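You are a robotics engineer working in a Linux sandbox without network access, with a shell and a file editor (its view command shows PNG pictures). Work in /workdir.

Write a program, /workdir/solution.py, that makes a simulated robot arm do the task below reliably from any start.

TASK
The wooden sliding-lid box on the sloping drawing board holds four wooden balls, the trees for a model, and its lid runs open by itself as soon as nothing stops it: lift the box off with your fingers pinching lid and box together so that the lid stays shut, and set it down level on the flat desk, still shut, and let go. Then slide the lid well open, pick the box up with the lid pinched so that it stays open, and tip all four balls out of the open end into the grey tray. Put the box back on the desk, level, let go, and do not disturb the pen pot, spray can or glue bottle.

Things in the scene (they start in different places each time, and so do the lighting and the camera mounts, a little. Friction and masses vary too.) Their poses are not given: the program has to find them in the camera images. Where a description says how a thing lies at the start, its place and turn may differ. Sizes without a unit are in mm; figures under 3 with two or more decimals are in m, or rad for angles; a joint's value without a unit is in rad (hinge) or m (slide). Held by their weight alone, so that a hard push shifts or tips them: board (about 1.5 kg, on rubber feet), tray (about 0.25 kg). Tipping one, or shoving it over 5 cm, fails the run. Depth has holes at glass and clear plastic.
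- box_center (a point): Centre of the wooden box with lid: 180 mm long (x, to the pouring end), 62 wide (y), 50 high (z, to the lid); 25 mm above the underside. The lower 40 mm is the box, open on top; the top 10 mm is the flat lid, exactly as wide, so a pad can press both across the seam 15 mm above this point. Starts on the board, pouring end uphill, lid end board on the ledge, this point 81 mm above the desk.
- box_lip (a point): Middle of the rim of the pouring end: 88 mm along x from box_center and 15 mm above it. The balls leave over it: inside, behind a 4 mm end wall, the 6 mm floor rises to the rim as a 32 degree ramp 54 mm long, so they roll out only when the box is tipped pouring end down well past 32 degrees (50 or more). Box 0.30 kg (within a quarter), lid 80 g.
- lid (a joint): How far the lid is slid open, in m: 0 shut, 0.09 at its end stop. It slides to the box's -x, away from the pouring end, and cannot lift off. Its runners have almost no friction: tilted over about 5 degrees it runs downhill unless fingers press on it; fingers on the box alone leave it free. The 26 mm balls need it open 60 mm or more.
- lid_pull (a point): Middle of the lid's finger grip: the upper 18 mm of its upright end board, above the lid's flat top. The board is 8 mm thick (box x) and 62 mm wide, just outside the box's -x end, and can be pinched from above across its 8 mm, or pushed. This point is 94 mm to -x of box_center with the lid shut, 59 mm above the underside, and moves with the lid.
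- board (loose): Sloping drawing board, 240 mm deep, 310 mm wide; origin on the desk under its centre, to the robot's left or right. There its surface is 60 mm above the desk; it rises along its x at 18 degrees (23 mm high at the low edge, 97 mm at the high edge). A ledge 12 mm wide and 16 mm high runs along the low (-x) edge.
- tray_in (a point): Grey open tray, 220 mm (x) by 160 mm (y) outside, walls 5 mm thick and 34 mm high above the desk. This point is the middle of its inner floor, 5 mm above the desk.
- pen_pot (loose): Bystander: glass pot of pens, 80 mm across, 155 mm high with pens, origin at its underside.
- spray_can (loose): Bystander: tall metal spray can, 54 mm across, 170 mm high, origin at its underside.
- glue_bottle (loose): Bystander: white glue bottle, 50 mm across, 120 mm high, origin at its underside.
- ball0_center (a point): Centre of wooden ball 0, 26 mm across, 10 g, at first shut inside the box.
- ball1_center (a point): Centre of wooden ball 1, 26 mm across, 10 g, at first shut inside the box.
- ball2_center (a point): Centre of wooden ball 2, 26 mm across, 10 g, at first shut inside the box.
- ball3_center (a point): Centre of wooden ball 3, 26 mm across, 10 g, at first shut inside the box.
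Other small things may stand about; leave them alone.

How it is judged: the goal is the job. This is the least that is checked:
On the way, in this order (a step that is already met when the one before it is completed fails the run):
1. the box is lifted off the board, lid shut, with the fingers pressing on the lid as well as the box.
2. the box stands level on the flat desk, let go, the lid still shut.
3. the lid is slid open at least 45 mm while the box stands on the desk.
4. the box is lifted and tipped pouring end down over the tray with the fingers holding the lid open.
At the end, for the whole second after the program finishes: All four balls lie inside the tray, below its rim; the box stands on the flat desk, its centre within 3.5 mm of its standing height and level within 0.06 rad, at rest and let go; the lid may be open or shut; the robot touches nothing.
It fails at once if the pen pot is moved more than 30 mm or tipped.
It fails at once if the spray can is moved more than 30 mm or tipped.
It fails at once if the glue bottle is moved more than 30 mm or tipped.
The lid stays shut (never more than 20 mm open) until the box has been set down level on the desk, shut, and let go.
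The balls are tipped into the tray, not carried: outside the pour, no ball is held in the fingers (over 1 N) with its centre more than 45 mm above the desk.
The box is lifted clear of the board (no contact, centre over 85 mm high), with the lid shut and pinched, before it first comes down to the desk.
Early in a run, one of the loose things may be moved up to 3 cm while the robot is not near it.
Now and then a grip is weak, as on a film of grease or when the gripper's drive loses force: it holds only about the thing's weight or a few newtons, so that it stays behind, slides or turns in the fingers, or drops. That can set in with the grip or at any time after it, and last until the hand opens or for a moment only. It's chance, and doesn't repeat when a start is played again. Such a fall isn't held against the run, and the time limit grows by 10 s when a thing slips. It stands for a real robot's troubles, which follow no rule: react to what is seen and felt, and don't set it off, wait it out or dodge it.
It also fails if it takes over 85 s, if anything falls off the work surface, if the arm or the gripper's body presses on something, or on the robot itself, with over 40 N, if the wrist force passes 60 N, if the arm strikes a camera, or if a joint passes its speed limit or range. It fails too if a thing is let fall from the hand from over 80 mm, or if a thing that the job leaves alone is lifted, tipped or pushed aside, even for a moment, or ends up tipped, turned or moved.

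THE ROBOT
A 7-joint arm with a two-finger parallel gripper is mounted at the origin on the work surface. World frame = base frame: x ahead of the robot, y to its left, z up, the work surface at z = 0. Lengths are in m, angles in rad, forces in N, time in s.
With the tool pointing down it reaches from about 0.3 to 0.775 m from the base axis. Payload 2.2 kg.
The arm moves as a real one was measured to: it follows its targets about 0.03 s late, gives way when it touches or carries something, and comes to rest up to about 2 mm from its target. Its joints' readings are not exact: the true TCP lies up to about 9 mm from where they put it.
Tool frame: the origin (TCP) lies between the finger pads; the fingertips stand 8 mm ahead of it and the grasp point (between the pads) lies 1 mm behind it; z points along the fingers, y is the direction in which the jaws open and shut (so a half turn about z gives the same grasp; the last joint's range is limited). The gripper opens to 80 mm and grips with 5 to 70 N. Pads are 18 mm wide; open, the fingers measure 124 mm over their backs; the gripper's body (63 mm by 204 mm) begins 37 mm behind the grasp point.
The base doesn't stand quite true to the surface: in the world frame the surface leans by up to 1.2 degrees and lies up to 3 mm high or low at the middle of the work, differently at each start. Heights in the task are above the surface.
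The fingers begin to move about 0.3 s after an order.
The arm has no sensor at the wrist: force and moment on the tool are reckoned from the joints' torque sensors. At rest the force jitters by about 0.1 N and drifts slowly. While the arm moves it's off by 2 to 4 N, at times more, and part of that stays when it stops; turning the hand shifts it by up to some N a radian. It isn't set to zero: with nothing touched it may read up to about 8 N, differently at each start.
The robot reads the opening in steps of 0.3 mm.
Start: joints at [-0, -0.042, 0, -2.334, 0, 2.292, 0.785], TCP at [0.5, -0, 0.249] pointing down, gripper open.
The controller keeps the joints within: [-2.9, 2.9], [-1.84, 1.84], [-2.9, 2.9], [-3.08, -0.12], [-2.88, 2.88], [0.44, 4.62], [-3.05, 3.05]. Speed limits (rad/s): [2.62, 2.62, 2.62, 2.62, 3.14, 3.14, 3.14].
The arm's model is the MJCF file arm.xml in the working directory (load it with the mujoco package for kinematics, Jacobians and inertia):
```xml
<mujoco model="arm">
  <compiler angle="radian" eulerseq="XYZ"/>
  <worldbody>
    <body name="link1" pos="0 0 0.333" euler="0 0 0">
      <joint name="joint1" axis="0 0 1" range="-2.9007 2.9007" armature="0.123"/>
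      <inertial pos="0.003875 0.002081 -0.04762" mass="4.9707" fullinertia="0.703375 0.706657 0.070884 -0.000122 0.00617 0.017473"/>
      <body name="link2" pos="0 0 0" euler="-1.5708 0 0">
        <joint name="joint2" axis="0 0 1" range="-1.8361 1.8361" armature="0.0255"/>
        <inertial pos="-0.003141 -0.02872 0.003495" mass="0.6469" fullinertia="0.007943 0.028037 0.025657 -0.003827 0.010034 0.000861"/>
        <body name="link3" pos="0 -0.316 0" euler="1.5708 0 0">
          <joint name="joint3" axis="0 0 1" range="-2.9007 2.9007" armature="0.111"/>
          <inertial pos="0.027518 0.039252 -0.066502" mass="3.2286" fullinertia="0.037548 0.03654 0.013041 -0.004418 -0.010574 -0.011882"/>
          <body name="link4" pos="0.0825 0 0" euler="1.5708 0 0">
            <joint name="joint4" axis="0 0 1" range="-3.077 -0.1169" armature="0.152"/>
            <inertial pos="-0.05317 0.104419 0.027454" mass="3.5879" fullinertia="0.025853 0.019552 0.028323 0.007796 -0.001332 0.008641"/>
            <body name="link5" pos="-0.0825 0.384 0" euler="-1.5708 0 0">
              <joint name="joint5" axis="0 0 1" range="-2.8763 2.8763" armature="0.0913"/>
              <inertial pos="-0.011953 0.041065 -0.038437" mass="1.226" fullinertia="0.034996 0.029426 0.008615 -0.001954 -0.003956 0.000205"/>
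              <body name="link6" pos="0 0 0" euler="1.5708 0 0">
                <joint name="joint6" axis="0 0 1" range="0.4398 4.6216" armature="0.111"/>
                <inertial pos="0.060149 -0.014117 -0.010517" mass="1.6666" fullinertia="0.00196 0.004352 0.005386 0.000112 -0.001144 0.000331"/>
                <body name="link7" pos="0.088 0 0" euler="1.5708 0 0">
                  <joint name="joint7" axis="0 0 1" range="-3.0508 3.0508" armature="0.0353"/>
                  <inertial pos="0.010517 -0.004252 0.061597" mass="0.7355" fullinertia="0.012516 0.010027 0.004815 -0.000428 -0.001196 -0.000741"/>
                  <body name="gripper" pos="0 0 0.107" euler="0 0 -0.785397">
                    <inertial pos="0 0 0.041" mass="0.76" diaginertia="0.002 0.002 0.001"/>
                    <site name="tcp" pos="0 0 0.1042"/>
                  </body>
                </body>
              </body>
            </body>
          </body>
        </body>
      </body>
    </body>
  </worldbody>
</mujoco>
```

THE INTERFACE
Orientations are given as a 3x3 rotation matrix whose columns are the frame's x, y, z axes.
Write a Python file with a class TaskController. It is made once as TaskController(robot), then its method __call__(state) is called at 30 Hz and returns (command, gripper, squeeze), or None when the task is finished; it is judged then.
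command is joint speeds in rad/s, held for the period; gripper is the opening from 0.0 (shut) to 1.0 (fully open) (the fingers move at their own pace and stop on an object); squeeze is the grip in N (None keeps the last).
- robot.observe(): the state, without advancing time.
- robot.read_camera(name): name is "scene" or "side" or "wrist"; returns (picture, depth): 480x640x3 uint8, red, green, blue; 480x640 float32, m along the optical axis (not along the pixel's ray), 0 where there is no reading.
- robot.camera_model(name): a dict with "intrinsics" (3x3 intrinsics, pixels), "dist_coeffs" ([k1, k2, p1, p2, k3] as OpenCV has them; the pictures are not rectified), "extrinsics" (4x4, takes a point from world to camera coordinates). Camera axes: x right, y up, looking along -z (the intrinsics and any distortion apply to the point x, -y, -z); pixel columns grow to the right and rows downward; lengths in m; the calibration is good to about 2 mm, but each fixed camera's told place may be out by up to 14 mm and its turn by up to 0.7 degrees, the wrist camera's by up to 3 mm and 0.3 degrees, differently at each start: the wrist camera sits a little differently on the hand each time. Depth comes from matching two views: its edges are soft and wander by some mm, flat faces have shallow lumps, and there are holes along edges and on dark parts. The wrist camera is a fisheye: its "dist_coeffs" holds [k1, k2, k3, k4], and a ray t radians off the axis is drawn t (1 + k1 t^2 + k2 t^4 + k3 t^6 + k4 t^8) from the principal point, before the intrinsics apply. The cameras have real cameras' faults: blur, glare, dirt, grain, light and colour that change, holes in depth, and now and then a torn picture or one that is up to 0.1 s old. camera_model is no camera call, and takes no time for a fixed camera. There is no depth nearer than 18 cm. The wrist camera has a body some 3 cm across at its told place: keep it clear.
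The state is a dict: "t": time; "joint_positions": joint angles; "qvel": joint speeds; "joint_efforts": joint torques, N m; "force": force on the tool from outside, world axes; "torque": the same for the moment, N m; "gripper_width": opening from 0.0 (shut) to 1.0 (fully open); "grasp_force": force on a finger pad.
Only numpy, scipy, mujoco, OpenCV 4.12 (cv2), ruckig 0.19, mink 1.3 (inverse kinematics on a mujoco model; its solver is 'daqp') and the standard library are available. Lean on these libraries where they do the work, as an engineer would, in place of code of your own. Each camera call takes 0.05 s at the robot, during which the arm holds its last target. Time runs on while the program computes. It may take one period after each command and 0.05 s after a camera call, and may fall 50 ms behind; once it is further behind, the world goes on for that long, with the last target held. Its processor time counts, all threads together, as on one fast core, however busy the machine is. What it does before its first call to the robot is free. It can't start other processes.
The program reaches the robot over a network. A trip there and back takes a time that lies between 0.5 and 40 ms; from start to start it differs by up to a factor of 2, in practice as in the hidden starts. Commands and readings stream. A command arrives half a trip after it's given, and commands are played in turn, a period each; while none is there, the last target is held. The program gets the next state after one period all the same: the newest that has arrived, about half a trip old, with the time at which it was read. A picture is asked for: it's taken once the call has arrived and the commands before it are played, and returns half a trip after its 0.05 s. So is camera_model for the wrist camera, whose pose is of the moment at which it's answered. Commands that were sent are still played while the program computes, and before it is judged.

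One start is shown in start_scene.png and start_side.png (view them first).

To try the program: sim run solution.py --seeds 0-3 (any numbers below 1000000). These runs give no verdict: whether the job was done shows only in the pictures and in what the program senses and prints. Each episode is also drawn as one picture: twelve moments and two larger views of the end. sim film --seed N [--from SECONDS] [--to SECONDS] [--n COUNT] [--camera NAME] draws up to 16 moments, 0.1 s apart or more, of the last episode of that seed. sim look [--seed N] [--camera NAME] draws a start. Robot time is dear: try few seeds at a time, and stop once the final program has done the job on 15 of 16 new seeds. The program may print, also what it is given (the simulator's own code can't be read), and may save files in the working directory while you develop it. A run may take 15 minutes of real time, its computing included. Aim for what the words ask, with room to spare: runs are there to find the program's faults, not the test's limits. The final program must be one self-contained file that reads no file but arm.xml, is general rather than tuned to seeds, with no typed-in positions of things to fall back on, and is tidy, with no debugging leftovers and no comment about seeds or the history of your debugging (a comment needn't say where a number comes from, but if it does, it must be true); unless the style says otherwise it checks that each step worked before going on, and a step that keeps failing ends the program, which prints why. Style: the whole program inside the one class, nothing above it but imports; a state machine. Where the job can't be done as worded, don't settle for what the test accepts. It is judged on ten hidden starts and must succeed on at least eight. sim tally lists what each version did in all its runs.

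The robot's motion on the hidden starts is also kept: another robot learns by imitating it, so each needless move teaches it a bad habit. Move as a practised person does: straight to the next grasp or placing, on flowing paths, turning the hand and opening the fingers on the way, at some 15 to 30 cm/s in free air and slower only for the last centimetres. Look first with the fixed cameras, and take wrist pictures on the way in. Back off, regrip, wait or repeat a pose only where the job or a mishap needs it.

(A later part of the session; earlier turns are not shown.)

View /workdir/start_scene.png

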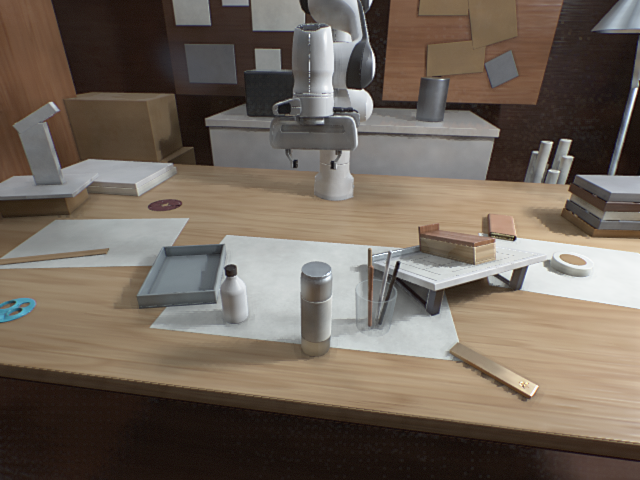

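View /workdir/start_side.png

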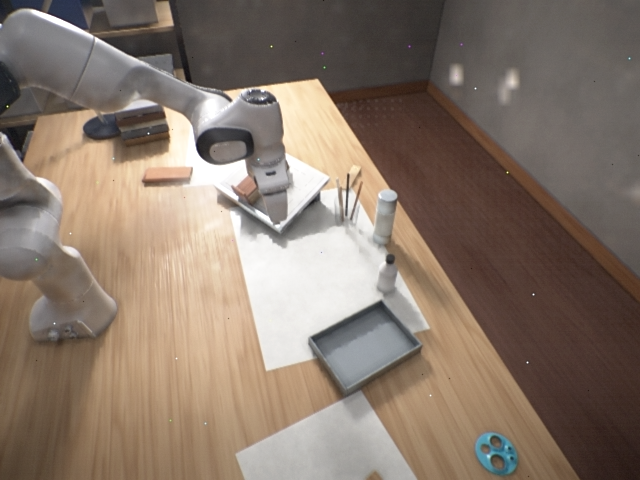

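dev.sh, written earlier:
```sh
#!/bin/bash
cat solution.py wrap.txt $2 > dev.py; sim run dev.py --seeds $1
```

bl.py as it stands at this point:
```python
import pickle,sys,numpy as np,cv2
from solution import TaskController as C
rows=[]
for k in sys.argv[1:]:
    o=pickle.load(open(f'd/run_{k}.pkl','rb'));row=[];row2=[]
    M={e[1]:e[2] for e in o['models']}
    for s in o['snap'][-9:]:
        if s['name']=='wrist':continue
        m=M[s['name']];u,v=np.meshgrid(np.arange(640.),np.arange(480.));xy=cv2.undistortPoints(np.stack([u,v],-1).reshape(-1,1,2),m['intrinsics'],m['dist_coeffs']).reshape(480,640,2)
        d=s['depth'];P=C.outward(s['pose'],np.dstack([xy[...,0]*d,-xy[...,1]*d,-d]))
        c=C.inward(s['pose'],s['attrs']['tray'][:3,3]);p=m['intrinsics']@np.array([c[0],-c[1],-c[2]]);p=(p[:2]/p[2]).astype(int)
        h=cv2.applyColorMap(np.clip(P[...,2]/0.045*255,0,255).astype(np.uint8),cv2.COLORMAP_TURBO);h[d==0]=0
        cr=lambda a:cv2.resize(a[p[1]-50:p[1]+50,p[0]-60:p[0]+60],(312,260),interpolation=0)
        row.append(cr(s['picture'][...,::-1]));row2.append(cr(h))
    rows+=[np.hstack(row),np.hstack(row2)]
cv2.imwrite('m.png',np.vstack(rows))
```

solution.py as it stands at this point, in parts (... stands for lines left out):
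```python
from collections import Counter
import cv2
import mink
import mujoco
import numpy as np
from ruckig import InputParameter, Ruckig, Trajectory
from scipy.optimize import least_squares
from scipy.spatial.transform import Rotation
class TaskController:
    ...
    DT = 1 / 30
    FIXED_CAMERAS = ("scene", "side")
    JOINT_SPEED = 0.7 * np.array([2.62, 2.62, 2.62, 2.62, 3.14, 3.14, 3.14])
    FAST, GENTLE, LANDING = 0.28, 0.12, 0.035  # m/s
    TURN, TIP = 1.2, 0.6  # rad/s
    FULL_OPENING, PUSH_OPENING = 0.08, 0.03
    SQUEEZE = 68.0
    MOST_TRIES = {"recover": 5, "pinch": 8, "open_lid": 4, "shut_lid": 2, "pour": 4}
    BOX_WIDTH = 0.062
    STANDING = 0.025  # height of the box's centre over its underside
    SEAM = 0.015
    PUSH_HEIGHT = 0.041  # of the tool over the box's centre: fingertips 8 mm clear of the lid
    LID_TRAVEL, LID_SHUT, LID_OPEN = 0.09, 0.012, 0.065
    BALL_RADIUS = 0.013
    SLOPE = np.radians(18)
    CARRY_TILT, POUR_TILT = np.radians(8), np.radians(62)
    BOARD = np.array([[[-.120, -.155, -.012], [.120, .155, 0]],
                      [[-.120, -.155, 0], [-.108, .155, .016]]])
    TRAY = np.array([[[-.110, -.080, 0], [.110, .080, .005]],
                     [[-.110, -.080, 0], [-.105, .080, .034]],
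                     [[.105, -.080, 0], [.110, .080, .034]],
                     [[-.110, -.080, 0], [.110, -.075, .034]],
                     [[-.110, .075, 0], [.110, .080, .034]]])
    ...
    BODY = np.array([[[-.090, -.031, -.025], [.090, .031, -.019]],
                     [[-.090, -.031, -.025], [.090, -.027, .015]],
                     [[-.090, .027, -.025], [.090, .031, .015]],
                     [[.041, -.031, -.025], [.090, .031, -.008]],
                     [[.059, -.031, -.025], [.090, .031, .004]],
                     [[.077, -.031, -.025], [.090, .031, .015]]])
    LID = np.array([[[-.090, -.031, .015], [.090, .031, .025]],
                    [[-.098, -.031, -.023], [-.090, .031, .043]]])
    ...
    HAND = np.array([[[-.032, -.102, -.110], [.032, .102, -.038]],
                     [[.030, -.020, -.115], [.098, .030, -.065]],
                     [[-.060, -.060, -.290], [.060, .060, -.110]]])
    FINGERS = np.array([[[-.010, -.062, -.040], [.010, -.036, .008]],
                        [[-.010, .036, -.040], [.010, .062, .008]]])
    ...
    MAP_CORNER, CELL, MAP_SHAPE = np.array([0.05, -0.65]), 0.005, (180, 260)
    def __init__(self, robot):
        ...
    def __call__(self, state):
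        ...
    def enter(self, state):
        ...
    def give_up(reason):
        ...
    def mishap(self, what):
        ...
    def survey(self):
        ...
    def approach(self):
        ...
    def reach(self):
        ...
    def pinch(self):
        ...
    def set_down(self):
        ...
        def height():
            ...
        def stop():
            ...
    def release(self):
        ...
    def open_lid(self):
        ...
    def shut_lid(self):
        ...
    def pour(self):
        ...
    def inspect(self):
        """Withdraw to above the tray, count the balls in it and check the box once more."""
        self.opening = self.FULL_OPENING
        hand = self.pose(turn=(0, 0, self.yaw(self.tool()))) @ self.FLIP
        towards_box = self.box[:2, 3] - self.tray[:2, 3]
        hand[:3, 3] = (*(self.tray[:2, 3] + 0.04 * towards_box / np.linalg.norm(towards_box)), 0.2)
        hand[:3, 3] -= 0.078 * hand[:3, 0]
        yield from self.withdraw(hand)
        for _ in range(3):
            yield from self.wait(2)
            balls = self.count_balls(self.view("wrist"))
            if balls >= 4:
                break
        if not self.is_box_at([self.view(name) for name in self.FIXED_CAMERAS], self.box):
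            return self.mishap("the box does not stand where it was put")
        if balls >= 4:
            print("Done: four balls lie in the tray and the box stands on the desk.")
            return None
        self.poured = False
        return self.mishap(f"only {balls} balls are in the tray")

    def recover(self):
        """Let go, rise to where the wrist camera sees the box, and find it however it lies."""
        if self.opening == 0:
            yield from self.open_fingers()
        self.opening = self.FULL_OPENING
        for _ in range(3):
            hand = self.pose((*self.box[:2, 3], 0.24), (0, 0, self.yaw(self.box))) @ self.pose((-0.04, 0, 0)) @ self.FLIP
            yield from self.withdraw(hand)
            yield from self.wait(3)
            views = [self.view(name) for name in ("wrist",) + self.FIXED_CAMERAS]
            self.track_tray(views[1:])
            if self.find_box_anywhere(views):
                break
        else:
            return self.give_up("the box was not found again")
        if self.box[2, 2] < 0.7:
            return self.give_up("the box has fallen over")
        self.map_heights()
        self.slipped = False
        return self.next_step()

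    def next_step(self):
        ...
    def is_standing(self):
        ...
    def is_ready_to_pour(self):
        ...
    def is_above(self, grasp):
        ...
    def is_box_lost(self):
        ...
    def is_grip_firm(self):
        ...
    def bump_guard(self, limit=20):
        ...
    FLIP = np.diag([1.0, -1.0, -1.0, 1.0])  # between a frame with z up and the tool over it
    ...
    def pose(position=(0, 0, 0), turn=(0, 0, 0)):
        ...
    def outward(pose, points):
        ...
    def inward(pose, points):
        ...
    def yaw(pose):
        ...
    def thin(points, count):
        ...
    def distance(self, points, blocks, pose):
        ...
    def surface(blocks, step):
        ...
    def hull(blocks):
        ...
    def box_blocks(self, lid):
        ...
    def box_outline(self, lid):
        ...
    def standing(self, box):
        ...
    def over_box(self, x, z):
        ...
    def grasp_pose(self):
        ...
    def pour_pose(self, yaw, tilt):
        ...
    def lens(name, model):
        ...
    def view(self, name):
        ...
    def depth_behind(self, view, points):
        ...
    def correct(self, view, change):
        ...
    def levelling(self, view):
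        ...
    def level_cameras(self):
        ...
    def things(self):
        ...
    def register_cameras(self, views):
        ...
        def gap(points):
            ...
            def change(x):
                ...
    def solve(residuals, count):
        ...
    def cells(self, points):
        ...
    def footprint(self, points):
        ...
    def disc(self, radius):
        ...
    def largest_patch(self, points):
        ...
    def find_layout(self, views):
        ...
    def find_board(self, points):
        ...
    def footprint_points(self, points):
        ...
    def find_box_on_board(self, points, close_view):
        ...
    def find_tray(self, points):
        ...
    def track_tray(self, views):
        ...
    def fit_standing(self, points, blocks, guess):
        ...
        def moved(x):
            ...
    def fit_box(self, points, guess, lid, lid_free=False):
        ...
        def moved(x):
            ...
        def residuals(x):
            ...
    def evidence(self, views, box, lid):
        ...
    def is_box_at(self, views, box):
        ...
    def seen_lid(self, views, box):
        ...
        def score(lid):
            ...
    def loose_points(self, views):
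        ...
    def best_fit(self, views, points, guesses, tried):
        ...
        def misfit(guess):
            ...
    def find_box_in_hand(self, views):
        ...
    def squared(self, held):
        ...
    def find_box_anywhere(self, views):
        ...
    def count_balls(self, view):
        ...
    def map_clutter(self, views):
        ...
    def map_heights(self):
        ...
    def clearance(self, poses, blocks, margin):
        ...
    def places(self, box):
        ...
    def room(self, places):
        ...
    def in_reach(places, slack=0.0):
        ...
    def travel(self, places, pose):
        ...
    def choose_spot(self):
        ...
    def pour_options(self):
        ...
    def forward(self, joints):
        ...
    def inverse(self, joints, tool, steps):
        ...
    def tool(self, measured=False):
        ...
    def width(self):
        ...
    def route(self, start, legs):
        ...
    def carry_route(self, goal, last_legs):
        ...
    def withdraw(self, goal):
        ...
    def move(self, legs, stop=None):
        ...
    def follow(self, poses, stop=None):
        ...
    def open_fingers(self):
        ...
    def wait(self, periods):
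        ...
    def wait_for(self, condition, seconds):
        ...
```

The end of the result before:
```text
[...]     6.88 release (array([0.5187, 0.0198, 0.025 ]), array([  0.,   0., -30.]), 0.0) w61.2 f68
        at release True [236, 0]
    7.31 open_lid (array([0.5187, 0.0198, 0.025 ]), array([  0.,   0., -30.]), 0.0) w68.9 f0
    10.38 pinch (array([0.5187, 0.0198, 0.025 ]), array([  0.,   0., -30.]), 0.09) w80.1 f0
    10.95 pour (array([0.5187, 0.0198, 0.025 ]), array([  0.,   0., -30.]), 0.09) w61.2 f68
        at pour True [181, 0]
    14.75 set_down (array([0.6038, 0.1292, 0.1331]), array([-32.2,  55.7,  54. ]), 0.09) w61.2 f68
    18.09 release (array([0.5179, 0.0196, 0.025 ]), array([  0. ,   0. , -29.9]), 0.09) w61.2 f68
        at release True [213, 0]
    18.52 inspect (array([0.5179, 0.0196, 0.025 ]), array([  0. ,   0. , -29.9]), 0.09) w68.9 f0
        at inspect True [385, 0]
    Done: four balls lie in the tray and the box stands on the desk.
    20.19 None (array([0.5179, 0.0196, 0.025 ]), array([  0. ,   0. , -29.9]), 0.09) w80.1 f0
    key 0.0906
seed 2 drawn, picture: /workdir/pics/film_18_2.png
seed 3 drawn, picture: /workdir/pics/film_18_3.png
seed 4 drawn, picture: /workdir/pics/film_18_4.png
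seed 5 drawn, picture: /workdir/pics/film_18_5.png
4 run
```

```bash
cd /workdir; cat > ends.py <<'E'
import pickle,sys,numpy as np,cv2
t=[]
for k in sys.argv[1:]:
    o=pickle.load(open(f'd/run_{k}.pkl','rb'));s=[s for s in o['snap'] if s['name']=='wrist'][-1]
    im=s['picture'][...,::-1].copy();cv2.putText(im,k,(5,20),0,.7,(0,255,0),2);t.append(cv2.resize(im,(480,360)))
while len(t)%4: t.append(t[0]*0)
cv2.imwrite('m.png',np.vstack([np.hstack(t[i:i+4]) for i in range(0,len(t),4)]))
E
python ends.py 0.0924 0.0856 0.0510 0.0906; python pl.py 0.0856
```

View /workdir/m.png

View /workdir/m2.png

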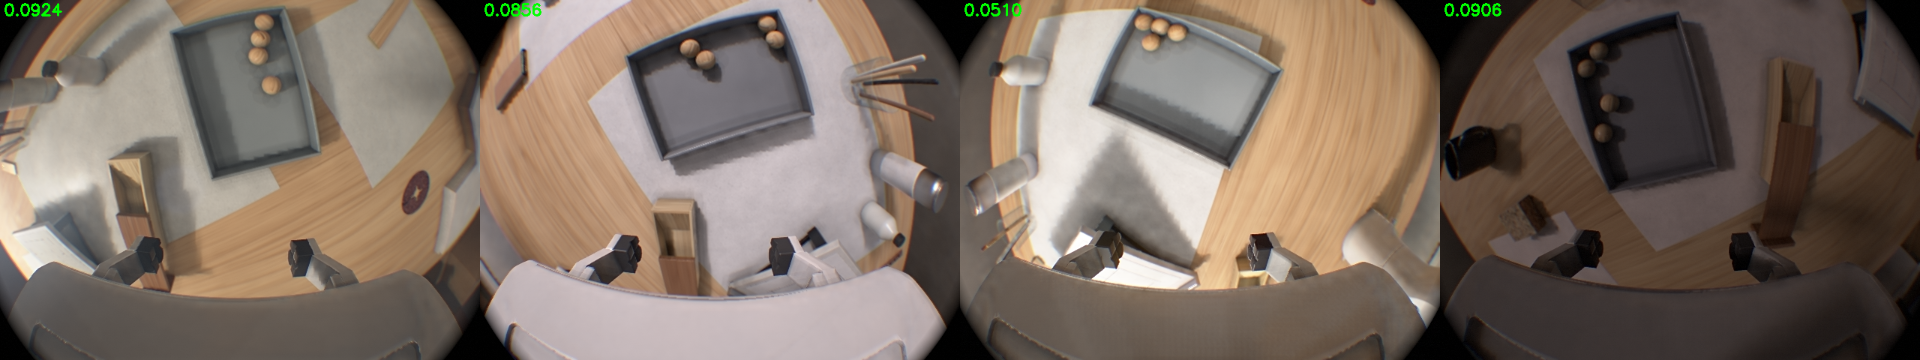

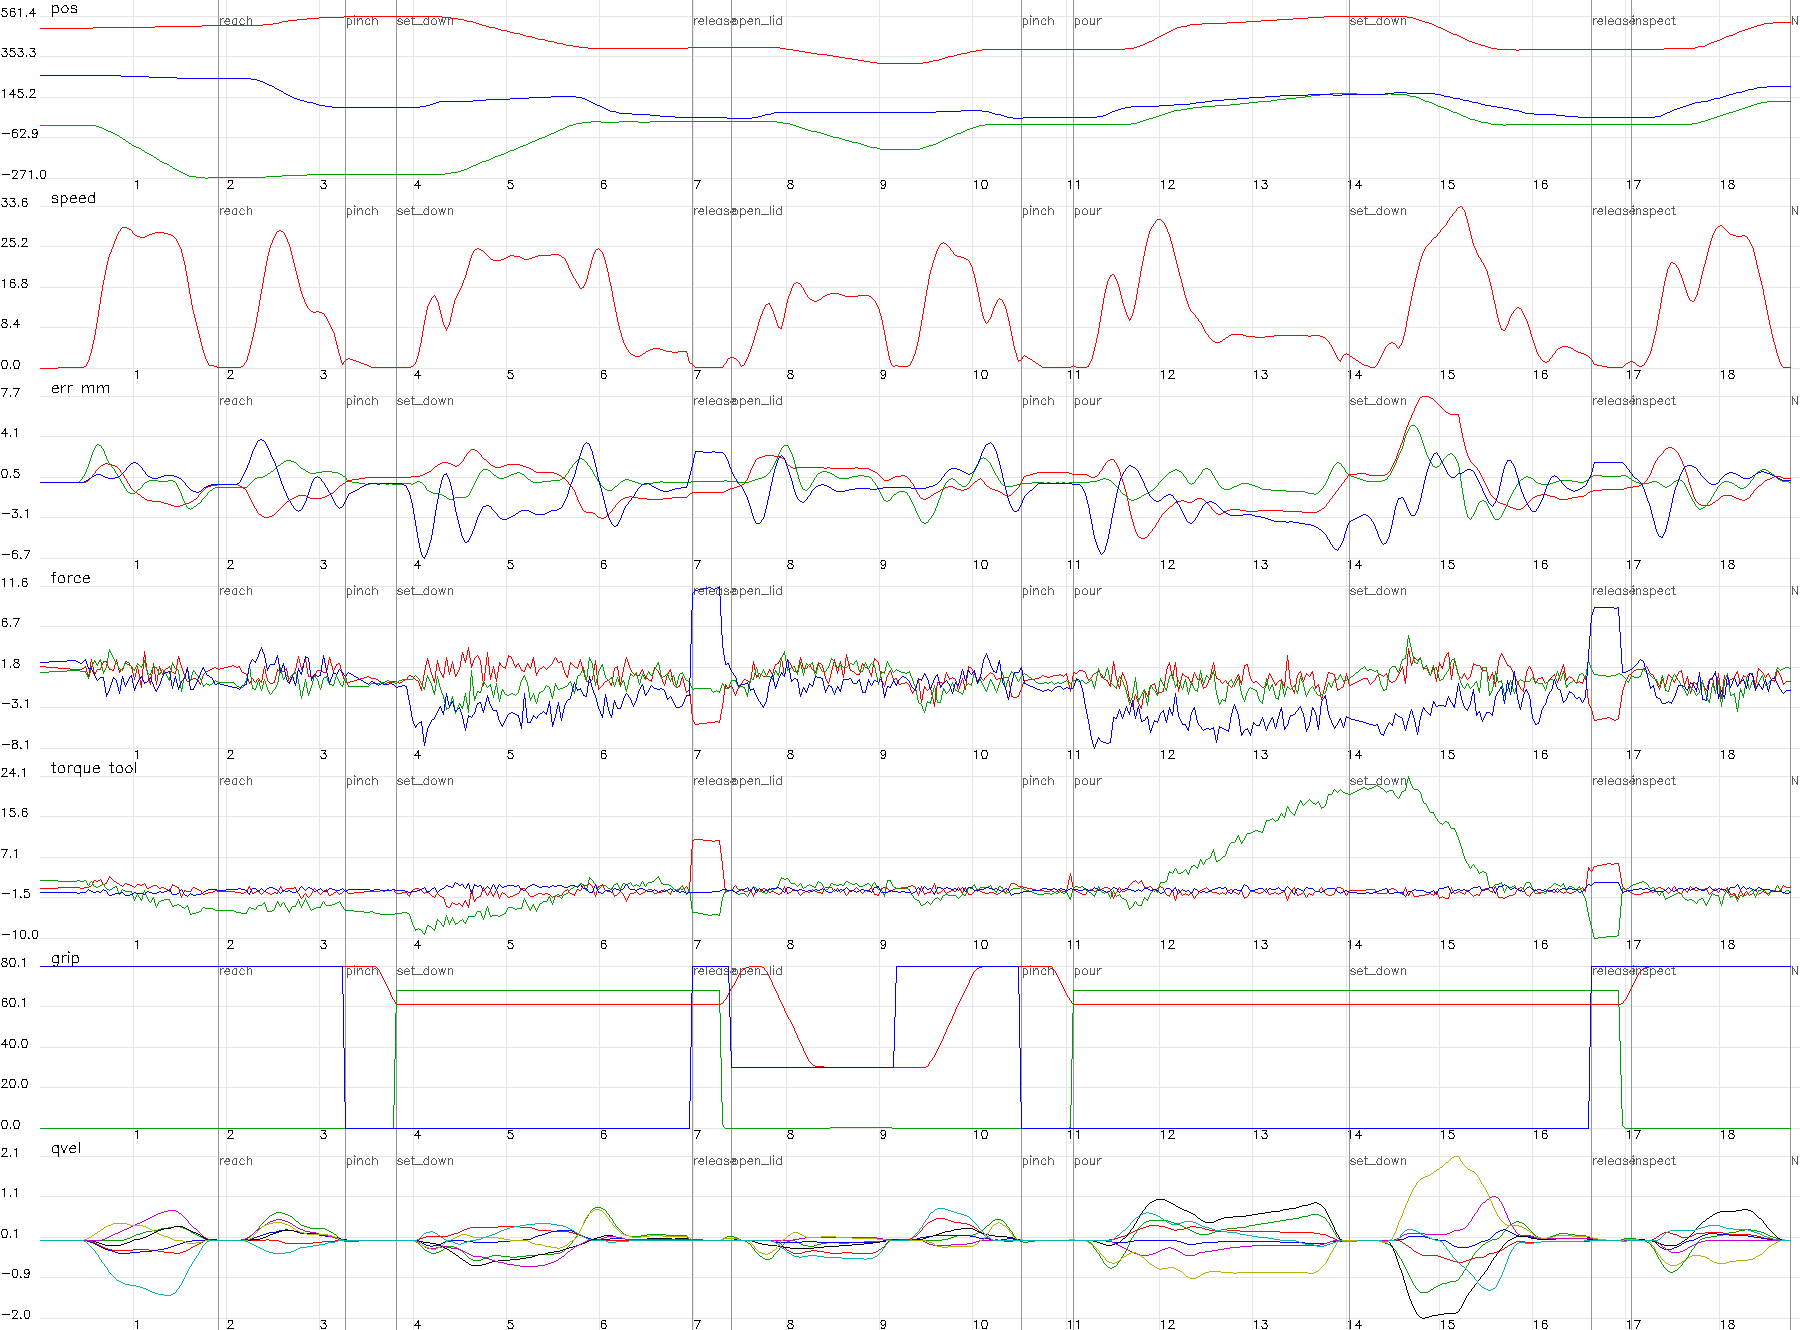

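```bash
cd /workdir; python - <<'E'
s=open('solution.py').read()
a=s.index("        hand = self.pose(turn=(0, 0, self.yaw(self.tool())))");b=s.index("        yield from self.withdraw(hand)\n        for _")
s=s[:a]+'''        towards_box = self.box[:2, 3] - self.tray[:2, 3]
        eye = (*(self.tray[:2, 3] + 0.04 * towards_box / np.linalg.norm(towards_box)), 0.29)
        hand = (self.pose(eye, (0, 0, self.yaw(self.box))) @ self.pose(turn=(0, -0.22, 0)) @ self.FLIP
                @ self.pose(-self.HAND[1].mean(0)))
'''+s[b:]
open('solution.py','w').write(s)
w=open('wrap.txt').read()
w=w.replace("""'w%.1f f%.0f'%(st['gripper_width']*80,st['grasp_force']))""","""'w%.1f f%.0f'%(st['gripper_width']*80,st['grasp_force']),'h %.1f'%((s.tool(True)@s.held)[2,3]*1e3-25) if name=='release' else '', s.tray[:2,3].round(3) if name in('approach','pour') else '')""")
w=w.replace("(b[:3,3].round(4),np.degrees(cv2.Rodrigues(b[:3,:3])[0].ravel()).round(1),round(float(s.lid),3))","'%s %s %.3f'%(b[:3,3].round(3),Rotation.from_matrix(b[:3,:3]).as_euler('ZYX',True).round(),s.lid)")
w=w.replace("print('    at',s.state.__name__,r,[int(x) for x in s.evd]); return r","\n        if not r or s.evd[1]>8 or s.evd[0]<80: print('    at',s.state.__name__,r,[int(x) for x in s.evd])\n        return r")
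open('wrap.txt','w').write(w)
E
./dev.sh 6-13 | grep -v 'drawn\|printed'
```

```text
seed 6: ran (21.24 s, 0.31 s of it while the program computed)
  peaks (forces smoothed over 0.04 s; joint_speed as a share of its limit): {'wrist_N': 11.48, 'joint_speed': 0.78}
    0.00 approach [0.62  0.084 0.081] [  1. -18.  -0.] 0.000 w80.1 f0  [ 0.659 -0.164]
    1.36 reach [0.619 0.084 0.081] [  1. -18.   0.] 0.000 w80.1 f0  
    2.68 pinch [0.619 0.084 0.081] [  1. -18.   0.] 0.000 w80.1 f0  
    3.24 set_down [0.619 0.084 0.081] [  1. -18.   0.] 0.000 w61.2 f68  
    6.04 release [ 0.419 -0.02   0.025] [-60.   0.   0.] 0.000 w61.2 f68 h -0.5 
    6.47 open_lid [ 0.419 -0.02   0.025] [-60.   0.   0.] 0.000 w68.9 f0  
    9.53 pinch [ 0.419 -0.02   0.025] [-60.   0.   0.] 0.090 w80.1 f0  
    10.09 pour [ 0.419 -0.02   0.025] [-60.   0.   0.] 0.090 w61.2 f68  [ 0.683 -0.166]
    14.79 set_down [ 0.64  -0.107  0.133] [-60.  62.   0.] 0.090 w61.2 f68  
    17.42 release [ 0.419 -0.02   0.025] [-60.   0.   0.] 0.090 w61.2 f68 h -0.0 
    17.84 inspect [ 0.419 -0.02   0.025] [-60.   0.   0.] 0.090 w68.9 f0  
    Done: four balls lie in the tray and the box stands on the desk.
    19.74 None [ 0.419 -0.02   0.025] [-60.   0.   0.] 0.090 w80.1 f0  
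    key 0.0559
seed 7: ran (20.7 s, 0.37 s of it while the program computed)
  peaks (forces smoothed over 0.04 s; joint_speed as a share of its limit): {'wrist_N': 8.88, 'joint_speed': 0.39}
    0.00 approach [ 0.588 -0.239  0.08 ] [  9. -18.  -0.] 0.000 w80.1 f0  [0.445 0.297]
    1.88 reach [ 0.588 -0.236  0.079] [ 10. -18.   0.] 0.000 w80.1 f0  
    3.26 pinch [ 0.588 -0.236  0.079] [ 10. -18.   0.] 0.000 w80.1 f0  
    3.82 set_down [ 0.588 -0.236  0.079] [ 10. -18.   0.] 0.000 w61.2 f68  
    6.95 release [0.458 0.08  0.025] [45.  0.  0.] 0.000 w61.2 f68 h 0.1 
    7.38 open_lid [0.458 0.08  0.025] [45.  0.  0.] 0.000 w68.9 f0  
    10.48 pinch [0.458 0.08  0.025] [45.  0.  0.] 0.090 w80.1 f0  
    11.05 pour [0.458 0.08  0.025] [45.  0.  0.] 0.090 w61.2 f68  [0.43  0.292]
    14.22 set_down [0.43  0.222 0.134] [90. 62.  0.] 0.090 w61.2 f68  
    17.05 release [0.458 0.079 0.025] [45.  0.  0.] 0.090 w61.2 f68 h -0.1 
    17.48 inspect [0.458 0.079 0.025] [45.  0.  0.] 0.090 w68.9 f0  
    Done: four balls lie in the tray and the box stands on the desk.
    19.12 None [0.458 0.079 0.025] [45.  0.  0.] 0.090 w80.1 f0  
    key 0.0712
seed 8: ran (20.5 s, 0.41 s of it while the program computed)
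  peaks (forces smoothed over 0.04 s; joint_speed as a share of its limit): {'wrist_N': 12.05, 'joint_speed': 0.61}
    0.00 approach [0.492 0.262 0.081] [ 21. -18.   0.] 0.000 w80.1 f0  [ 0.521 -0.283]
    1.87 reach [0.492 0.257 0.081] [ 21. -18.  -0.] 0.000 w80.1 f0  
    3.20 pinch [0.492 0.257 0.081] [ 21. -18.  -0.] 0.000 w80.1 f0  
    3.77 set_down [0.492 0.257 0.081] [ 21. -18.  -0.] 0.000 w61.2 f68  
    6.83 release [ 0.479 -0.02   0.025] [-30.   0.   0.] 0.000 w61.2 f68 h -0.5 
    7.28 open_lid [ 0.479 -0.02   0.025] [-30.   0.   0.] 0.000 w69.5 f0  
    10.38 pinch [ 0.479 -0.02   0.025] [-30.   0.   0.] 0.090 w80.1 f0  
    10.93 pour [ 0.479 -0.02   0.025] [-30.   0.   0.] 0.090 w61.2 f51  [ 0.536 -0.28 ]
    14.03 set_down [ 0.502 -0.22   0.134] [-59.  62.   1.] 0.090 w61.2 f68  
    16.73 release [ 0.479 -0.02   0.025] [-30.   0.   0.] 0.090 w61.2 f68 h 1.5 
    17.16 inspect [ 0.479 -0.02   0.025] [-30.   0.   0.] 0.090 w68.9 f0  
    Done: four balls lie in the tray and the box stands on the desk.
    18.93 None [ 0.479 -0.02   0.025] [-30.   0.   0.] 0.090 w80.1 f0  
    key 0.0863
seed 9: ran (21.03 s, 0.37 s of it while the program computed)
  peaks (forces smoothed over 0.04 s; joint_speed as a share of its limit): {'wrist_N': 10.69, 'joint_speed': 0.49}
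    0.00 approach [ 0.513 -0.213  0.08 ] [ 22. -18.   0.] 0.000 w80.1 f0  [0.47  0.353]
    1.85 reach [ 0.513 -0.209  0.078] [ 22. -18.   0.] 0.000 w80.1 f0  
    3.22 pinch [ 0.513 -0.209  0.078] [ 22. -18.   0.] 0.000 w80.1 f0  
    3.79 set_down [ 0.513 -0.209  0.078] [ 22. -18.   0.] 0.000 w61.2 f68  
    6.89 release [0.499 0.14  0.025] [30.  0.  0.] 0.000 w61.2 f68 h 0.1 
    7.32 open_lid [0.499 0.14  0.025] [30.  0.  0.] 0.000 w68.3 f0  
    10.42 pinch [0.499 0.14  0.025] [30.  0.  0.] 0.090 w80.1 f0  
    10.98 pour [0.499 0.14  0.025] [30.  0.  0.] 0.090 w61.2 f68  [0.49 0.36]
    14.35 set_down [0.49  0.291 0.134] [90. 62.  0.] 0.090 w61.2 f68  
    17.35 release [0.498 0.139 0.025] [30.  0.  0.] 0.090 w61.2 f68 h -0.0 
    17.78 inspect [0.498 0.139 0.025] [30.  0.  0.] 0.090 w68.9 f0  
    Done: four balls lie in the tray and the box stands on the desk.
    19.45 None [0.498 0.139 0.025] [30.  0.  0.] 0.090 w80.1 f0  
    key 0.0653
seed 10: ran (21.75 s, 0.3 s of it while the program computed)
  peaks (forces smoothed over 0.04 s; joint_speed as a share of its limit): {'wrist_N': 10.3, 'joint_speed': 0.38}
    0.00 approach [0.483 0.281 0.081] [-10. -18.   0.] 0.000 w80.1 f0  [ 0.558 -0.322]
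    2.06 reach [0.484 0.279 0.08 ] [-12. -18.   0.] 0.000 w80.1 f0  
    3.42 pinch [0.484 0.279 0.08 ] [-12. -18.   0.] 0.000 w80.1 f0  
    4.00 set_down [0.484 0.279 0.08 ] [-12. -18.   0.] 0.000 w61.2 f68  
    7.37 release [ 0.559 -0.14   0.025] [-15.   0.   0.] 0.000 w61.2 f68 h -0.5 
    7.81 open_lid [ 0.559 -0.14   0.025] [-15.   0.   0.] 0.000 w69.5 f0  
    10.91 pinch [ 0.559 -0.14   0.025] [-15.   0.   0.] 0.090 w80.1 f0  
    11.47 pour [ 0.559 -0.14   0.025] [-15.   0.   0.] 0.090 w61.2 f68  [ 0.565 -0.342]
    15.07 set_down [ 0.565 -0.272  0.134] [-89.  62.   1.] 0.090 w61.2 f68  
    18.18 release [ 0.558 -0.139  0.025] [-15.   0.   0.] 0.090 w61.2 f68 h -0.0 
    18.62 inspect [ 0.558 -0.139  0.025] [-15.   0.   0.] 0.090 w68.9 f0  
    Done: four balls lie in the tray and the box stands on the desk.
    20.22 None [ 0.558 -0.139  0.025] [-15.   0.   0.] 0.090 w80.1 f0  
    key 0.0585
seed 11: ran (21.22 s, 0.32 s of it while the program computed)
  peaks (forces smoothed over 0.04 s; joint_speed as a share of its limit): {'wrist_N': 11.62, 'joint_speed': 0.68}
    0.00 approach [0.478 0.345 0.081] [  4. -18.   0.] 0.000 w80.1 f0  [ 0.467 -0.35 ]
    2.24 reach [0.479 0.343 0.082] [  4. -18.  -0.] 0.000 w80.1 f0  
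    3.58 pinch [0.479 0.343 0.082] [  4. -18.  -0.] 0.000 w80.1 f0  
    4.16 set_down [0.479 0.343 0.082] [  4. -18.  -0.] 0.000 w61.2 f68  
    7.56 release [ 0.419 -0.02   0.025] [-60.   0.   0.] 0.000 w61.2 f68 h -0.7 
    8.00 open_lid [ 0.419 -0.02   0.025] [-60.   0.   0.] 0.000 w69.5 f0  
    11.07 pinch [ 0.419 -0.02   0.025] [-60.   0.   0.] 0.090 w80.1 f0  
    11.63 pour [ 0.419 -0.02   0.025] [-60.   0.   0.] 0.090 w61.2 f68  [ 0.457 -0.324]
    14.73 set_down [ 0.422 -0.265  0.133] [-59.  62.   0.] 0.090 w61.2 f68  
    17.34 release [ 0.418 -0.02   0.025] [-60.   0.   0.] 0.090 w61.2 f68 h 0.1 
    17.78 inspect [ 0.418 -0.02   0.025] [-60.   0.   0.] 0.090 w69.5 f0  
    Done: four balls lie in the tray and the box stands on the desk.
    19.68 None [ 0.418 -0.02   0.025] [-60.   0.   0.] 0.090 w80.1 f0  
    key 0.0906
seed 12: ran (23.03 s, 0.39 s of it while the program computed)
  peaks (forces smoothed over 0.04 s; joint_speed as a share of its limit): {'wrist_N': 10.93, 'joint_speed': 0.51}
    0.00 approach [ 0.453 -0.43   0.081] [ -5. -18.  -1.] 0.000 w80.1 f0  [0.613 0.356]
    2.58 reach [ 0.455 -0.421  0.078] [ -5. -18.   1.] 0.000 w80.1 f0  
    3.94 pinch [ 0.455 -0.421  0.078] [ -5. -18.   1.] 0.000 w80.1 f0  
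    4.49 set_down [ 0.455 -0.421  0.078] [ -5. -18.   1.] 0.000 w61.2 f68  
    7.66 release [ 0.539 -0.04   0.025] [0. 0. 0.] 0.000 w61.2 f68 h 0.7 
    8.08 open_lid [ 0.539 -0.04   0.025] [0. 0. 0.] 0.000 w68.9 f0  
    11.18 pinch [ 0.539 -0.04   0.025] [0. 0. 0.] 0.090 w80.1 f0  
    11.72 pour [ 0.539 -0.04   0.025] [0. 0. 0.] 0.090 w61.2 f54  [0.601 0.359]
    15.53 set_down [0.601 0.29  0.134] [90. 62.  0.] 0.090 w61.2 f68  
    18.78 release [ 0.538 -0.04   0.025] [0. 0. 0.] 0.090 w61.2 f68 h -0.1 
    19.21 inspect [ 0.538 -0.04   0.025] [0. 0. 0.] 0.090 w68.9 f0  
    Done: four balls lie in the tray and the box stands on the desk.
    21.54 None [ 0.538 -0.04   0.025] [0. 0. 0.] 0.090 w80.1 f0  
    key 0.1042
seed 13: ran (21.31 s, 0.28 s of it while the program computed)
  peaks (forces smoothed over 0.04 s; joint_speed as a share of its limit): {'wrist_N': 24.41, 'joint_speed': 0.75}
    0.00 approach [ 0.529 -0.279  0.08 ] [  5. -18.  -0.] 0.000 w80.1 f0  [0.564 0.196]
    1.98 reach [ 0.53  -0.276  0.077] [  5. -18.   0.] 0.000 w80.1 f0  
    3.35 pinch [ 0.53  -0.276  0.077] [  5. -18.   0.] 0.000 w80.1 f0  
    3.90 set_down [ 0.53  -0.276  0.077] [  5. -18.   0.] 0.000 w61.2 f53  
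    6.93 release [ 0.299 -0.139  0.025] [60.  0.  0.] 0.000 w61.2 f68 h -2.2 
    7.37 open_lid [ 0.299 -0.139  0.025] [60.  0.  0.] 0.000 w68.9 f0  
    10.47 pinch [ 0.299 -0.139  0.025] [60.  0.  0.] 0.090 w80.1 f0  
    11.03 pour [ 0.299 -0.139  0.025] [60.  0.  0.] 0.090 w61.2 f68  [0.557 0.17 ]
    14.43 set_down [0.523 0.11  0.134] [60. 62.  0.] 0.090 w61.2 f68  
    17.12 release [ 0.299 -0.138  0.025] [60.  0.  0.] 0.090 w61.2 f68 h 0.0 
    17.56 inspect [ 0.299 -0.138  0.025] [60.  0.  0.] 0.090 w68.9 f0  
    Done: four balls lie in the tray and the box stands on the desk.
    19.79 None [ 0.299 -0.138  0.025] [60.  0.  0.] 0.090 w80.1 f0  
    key 0.0549
8 run
```

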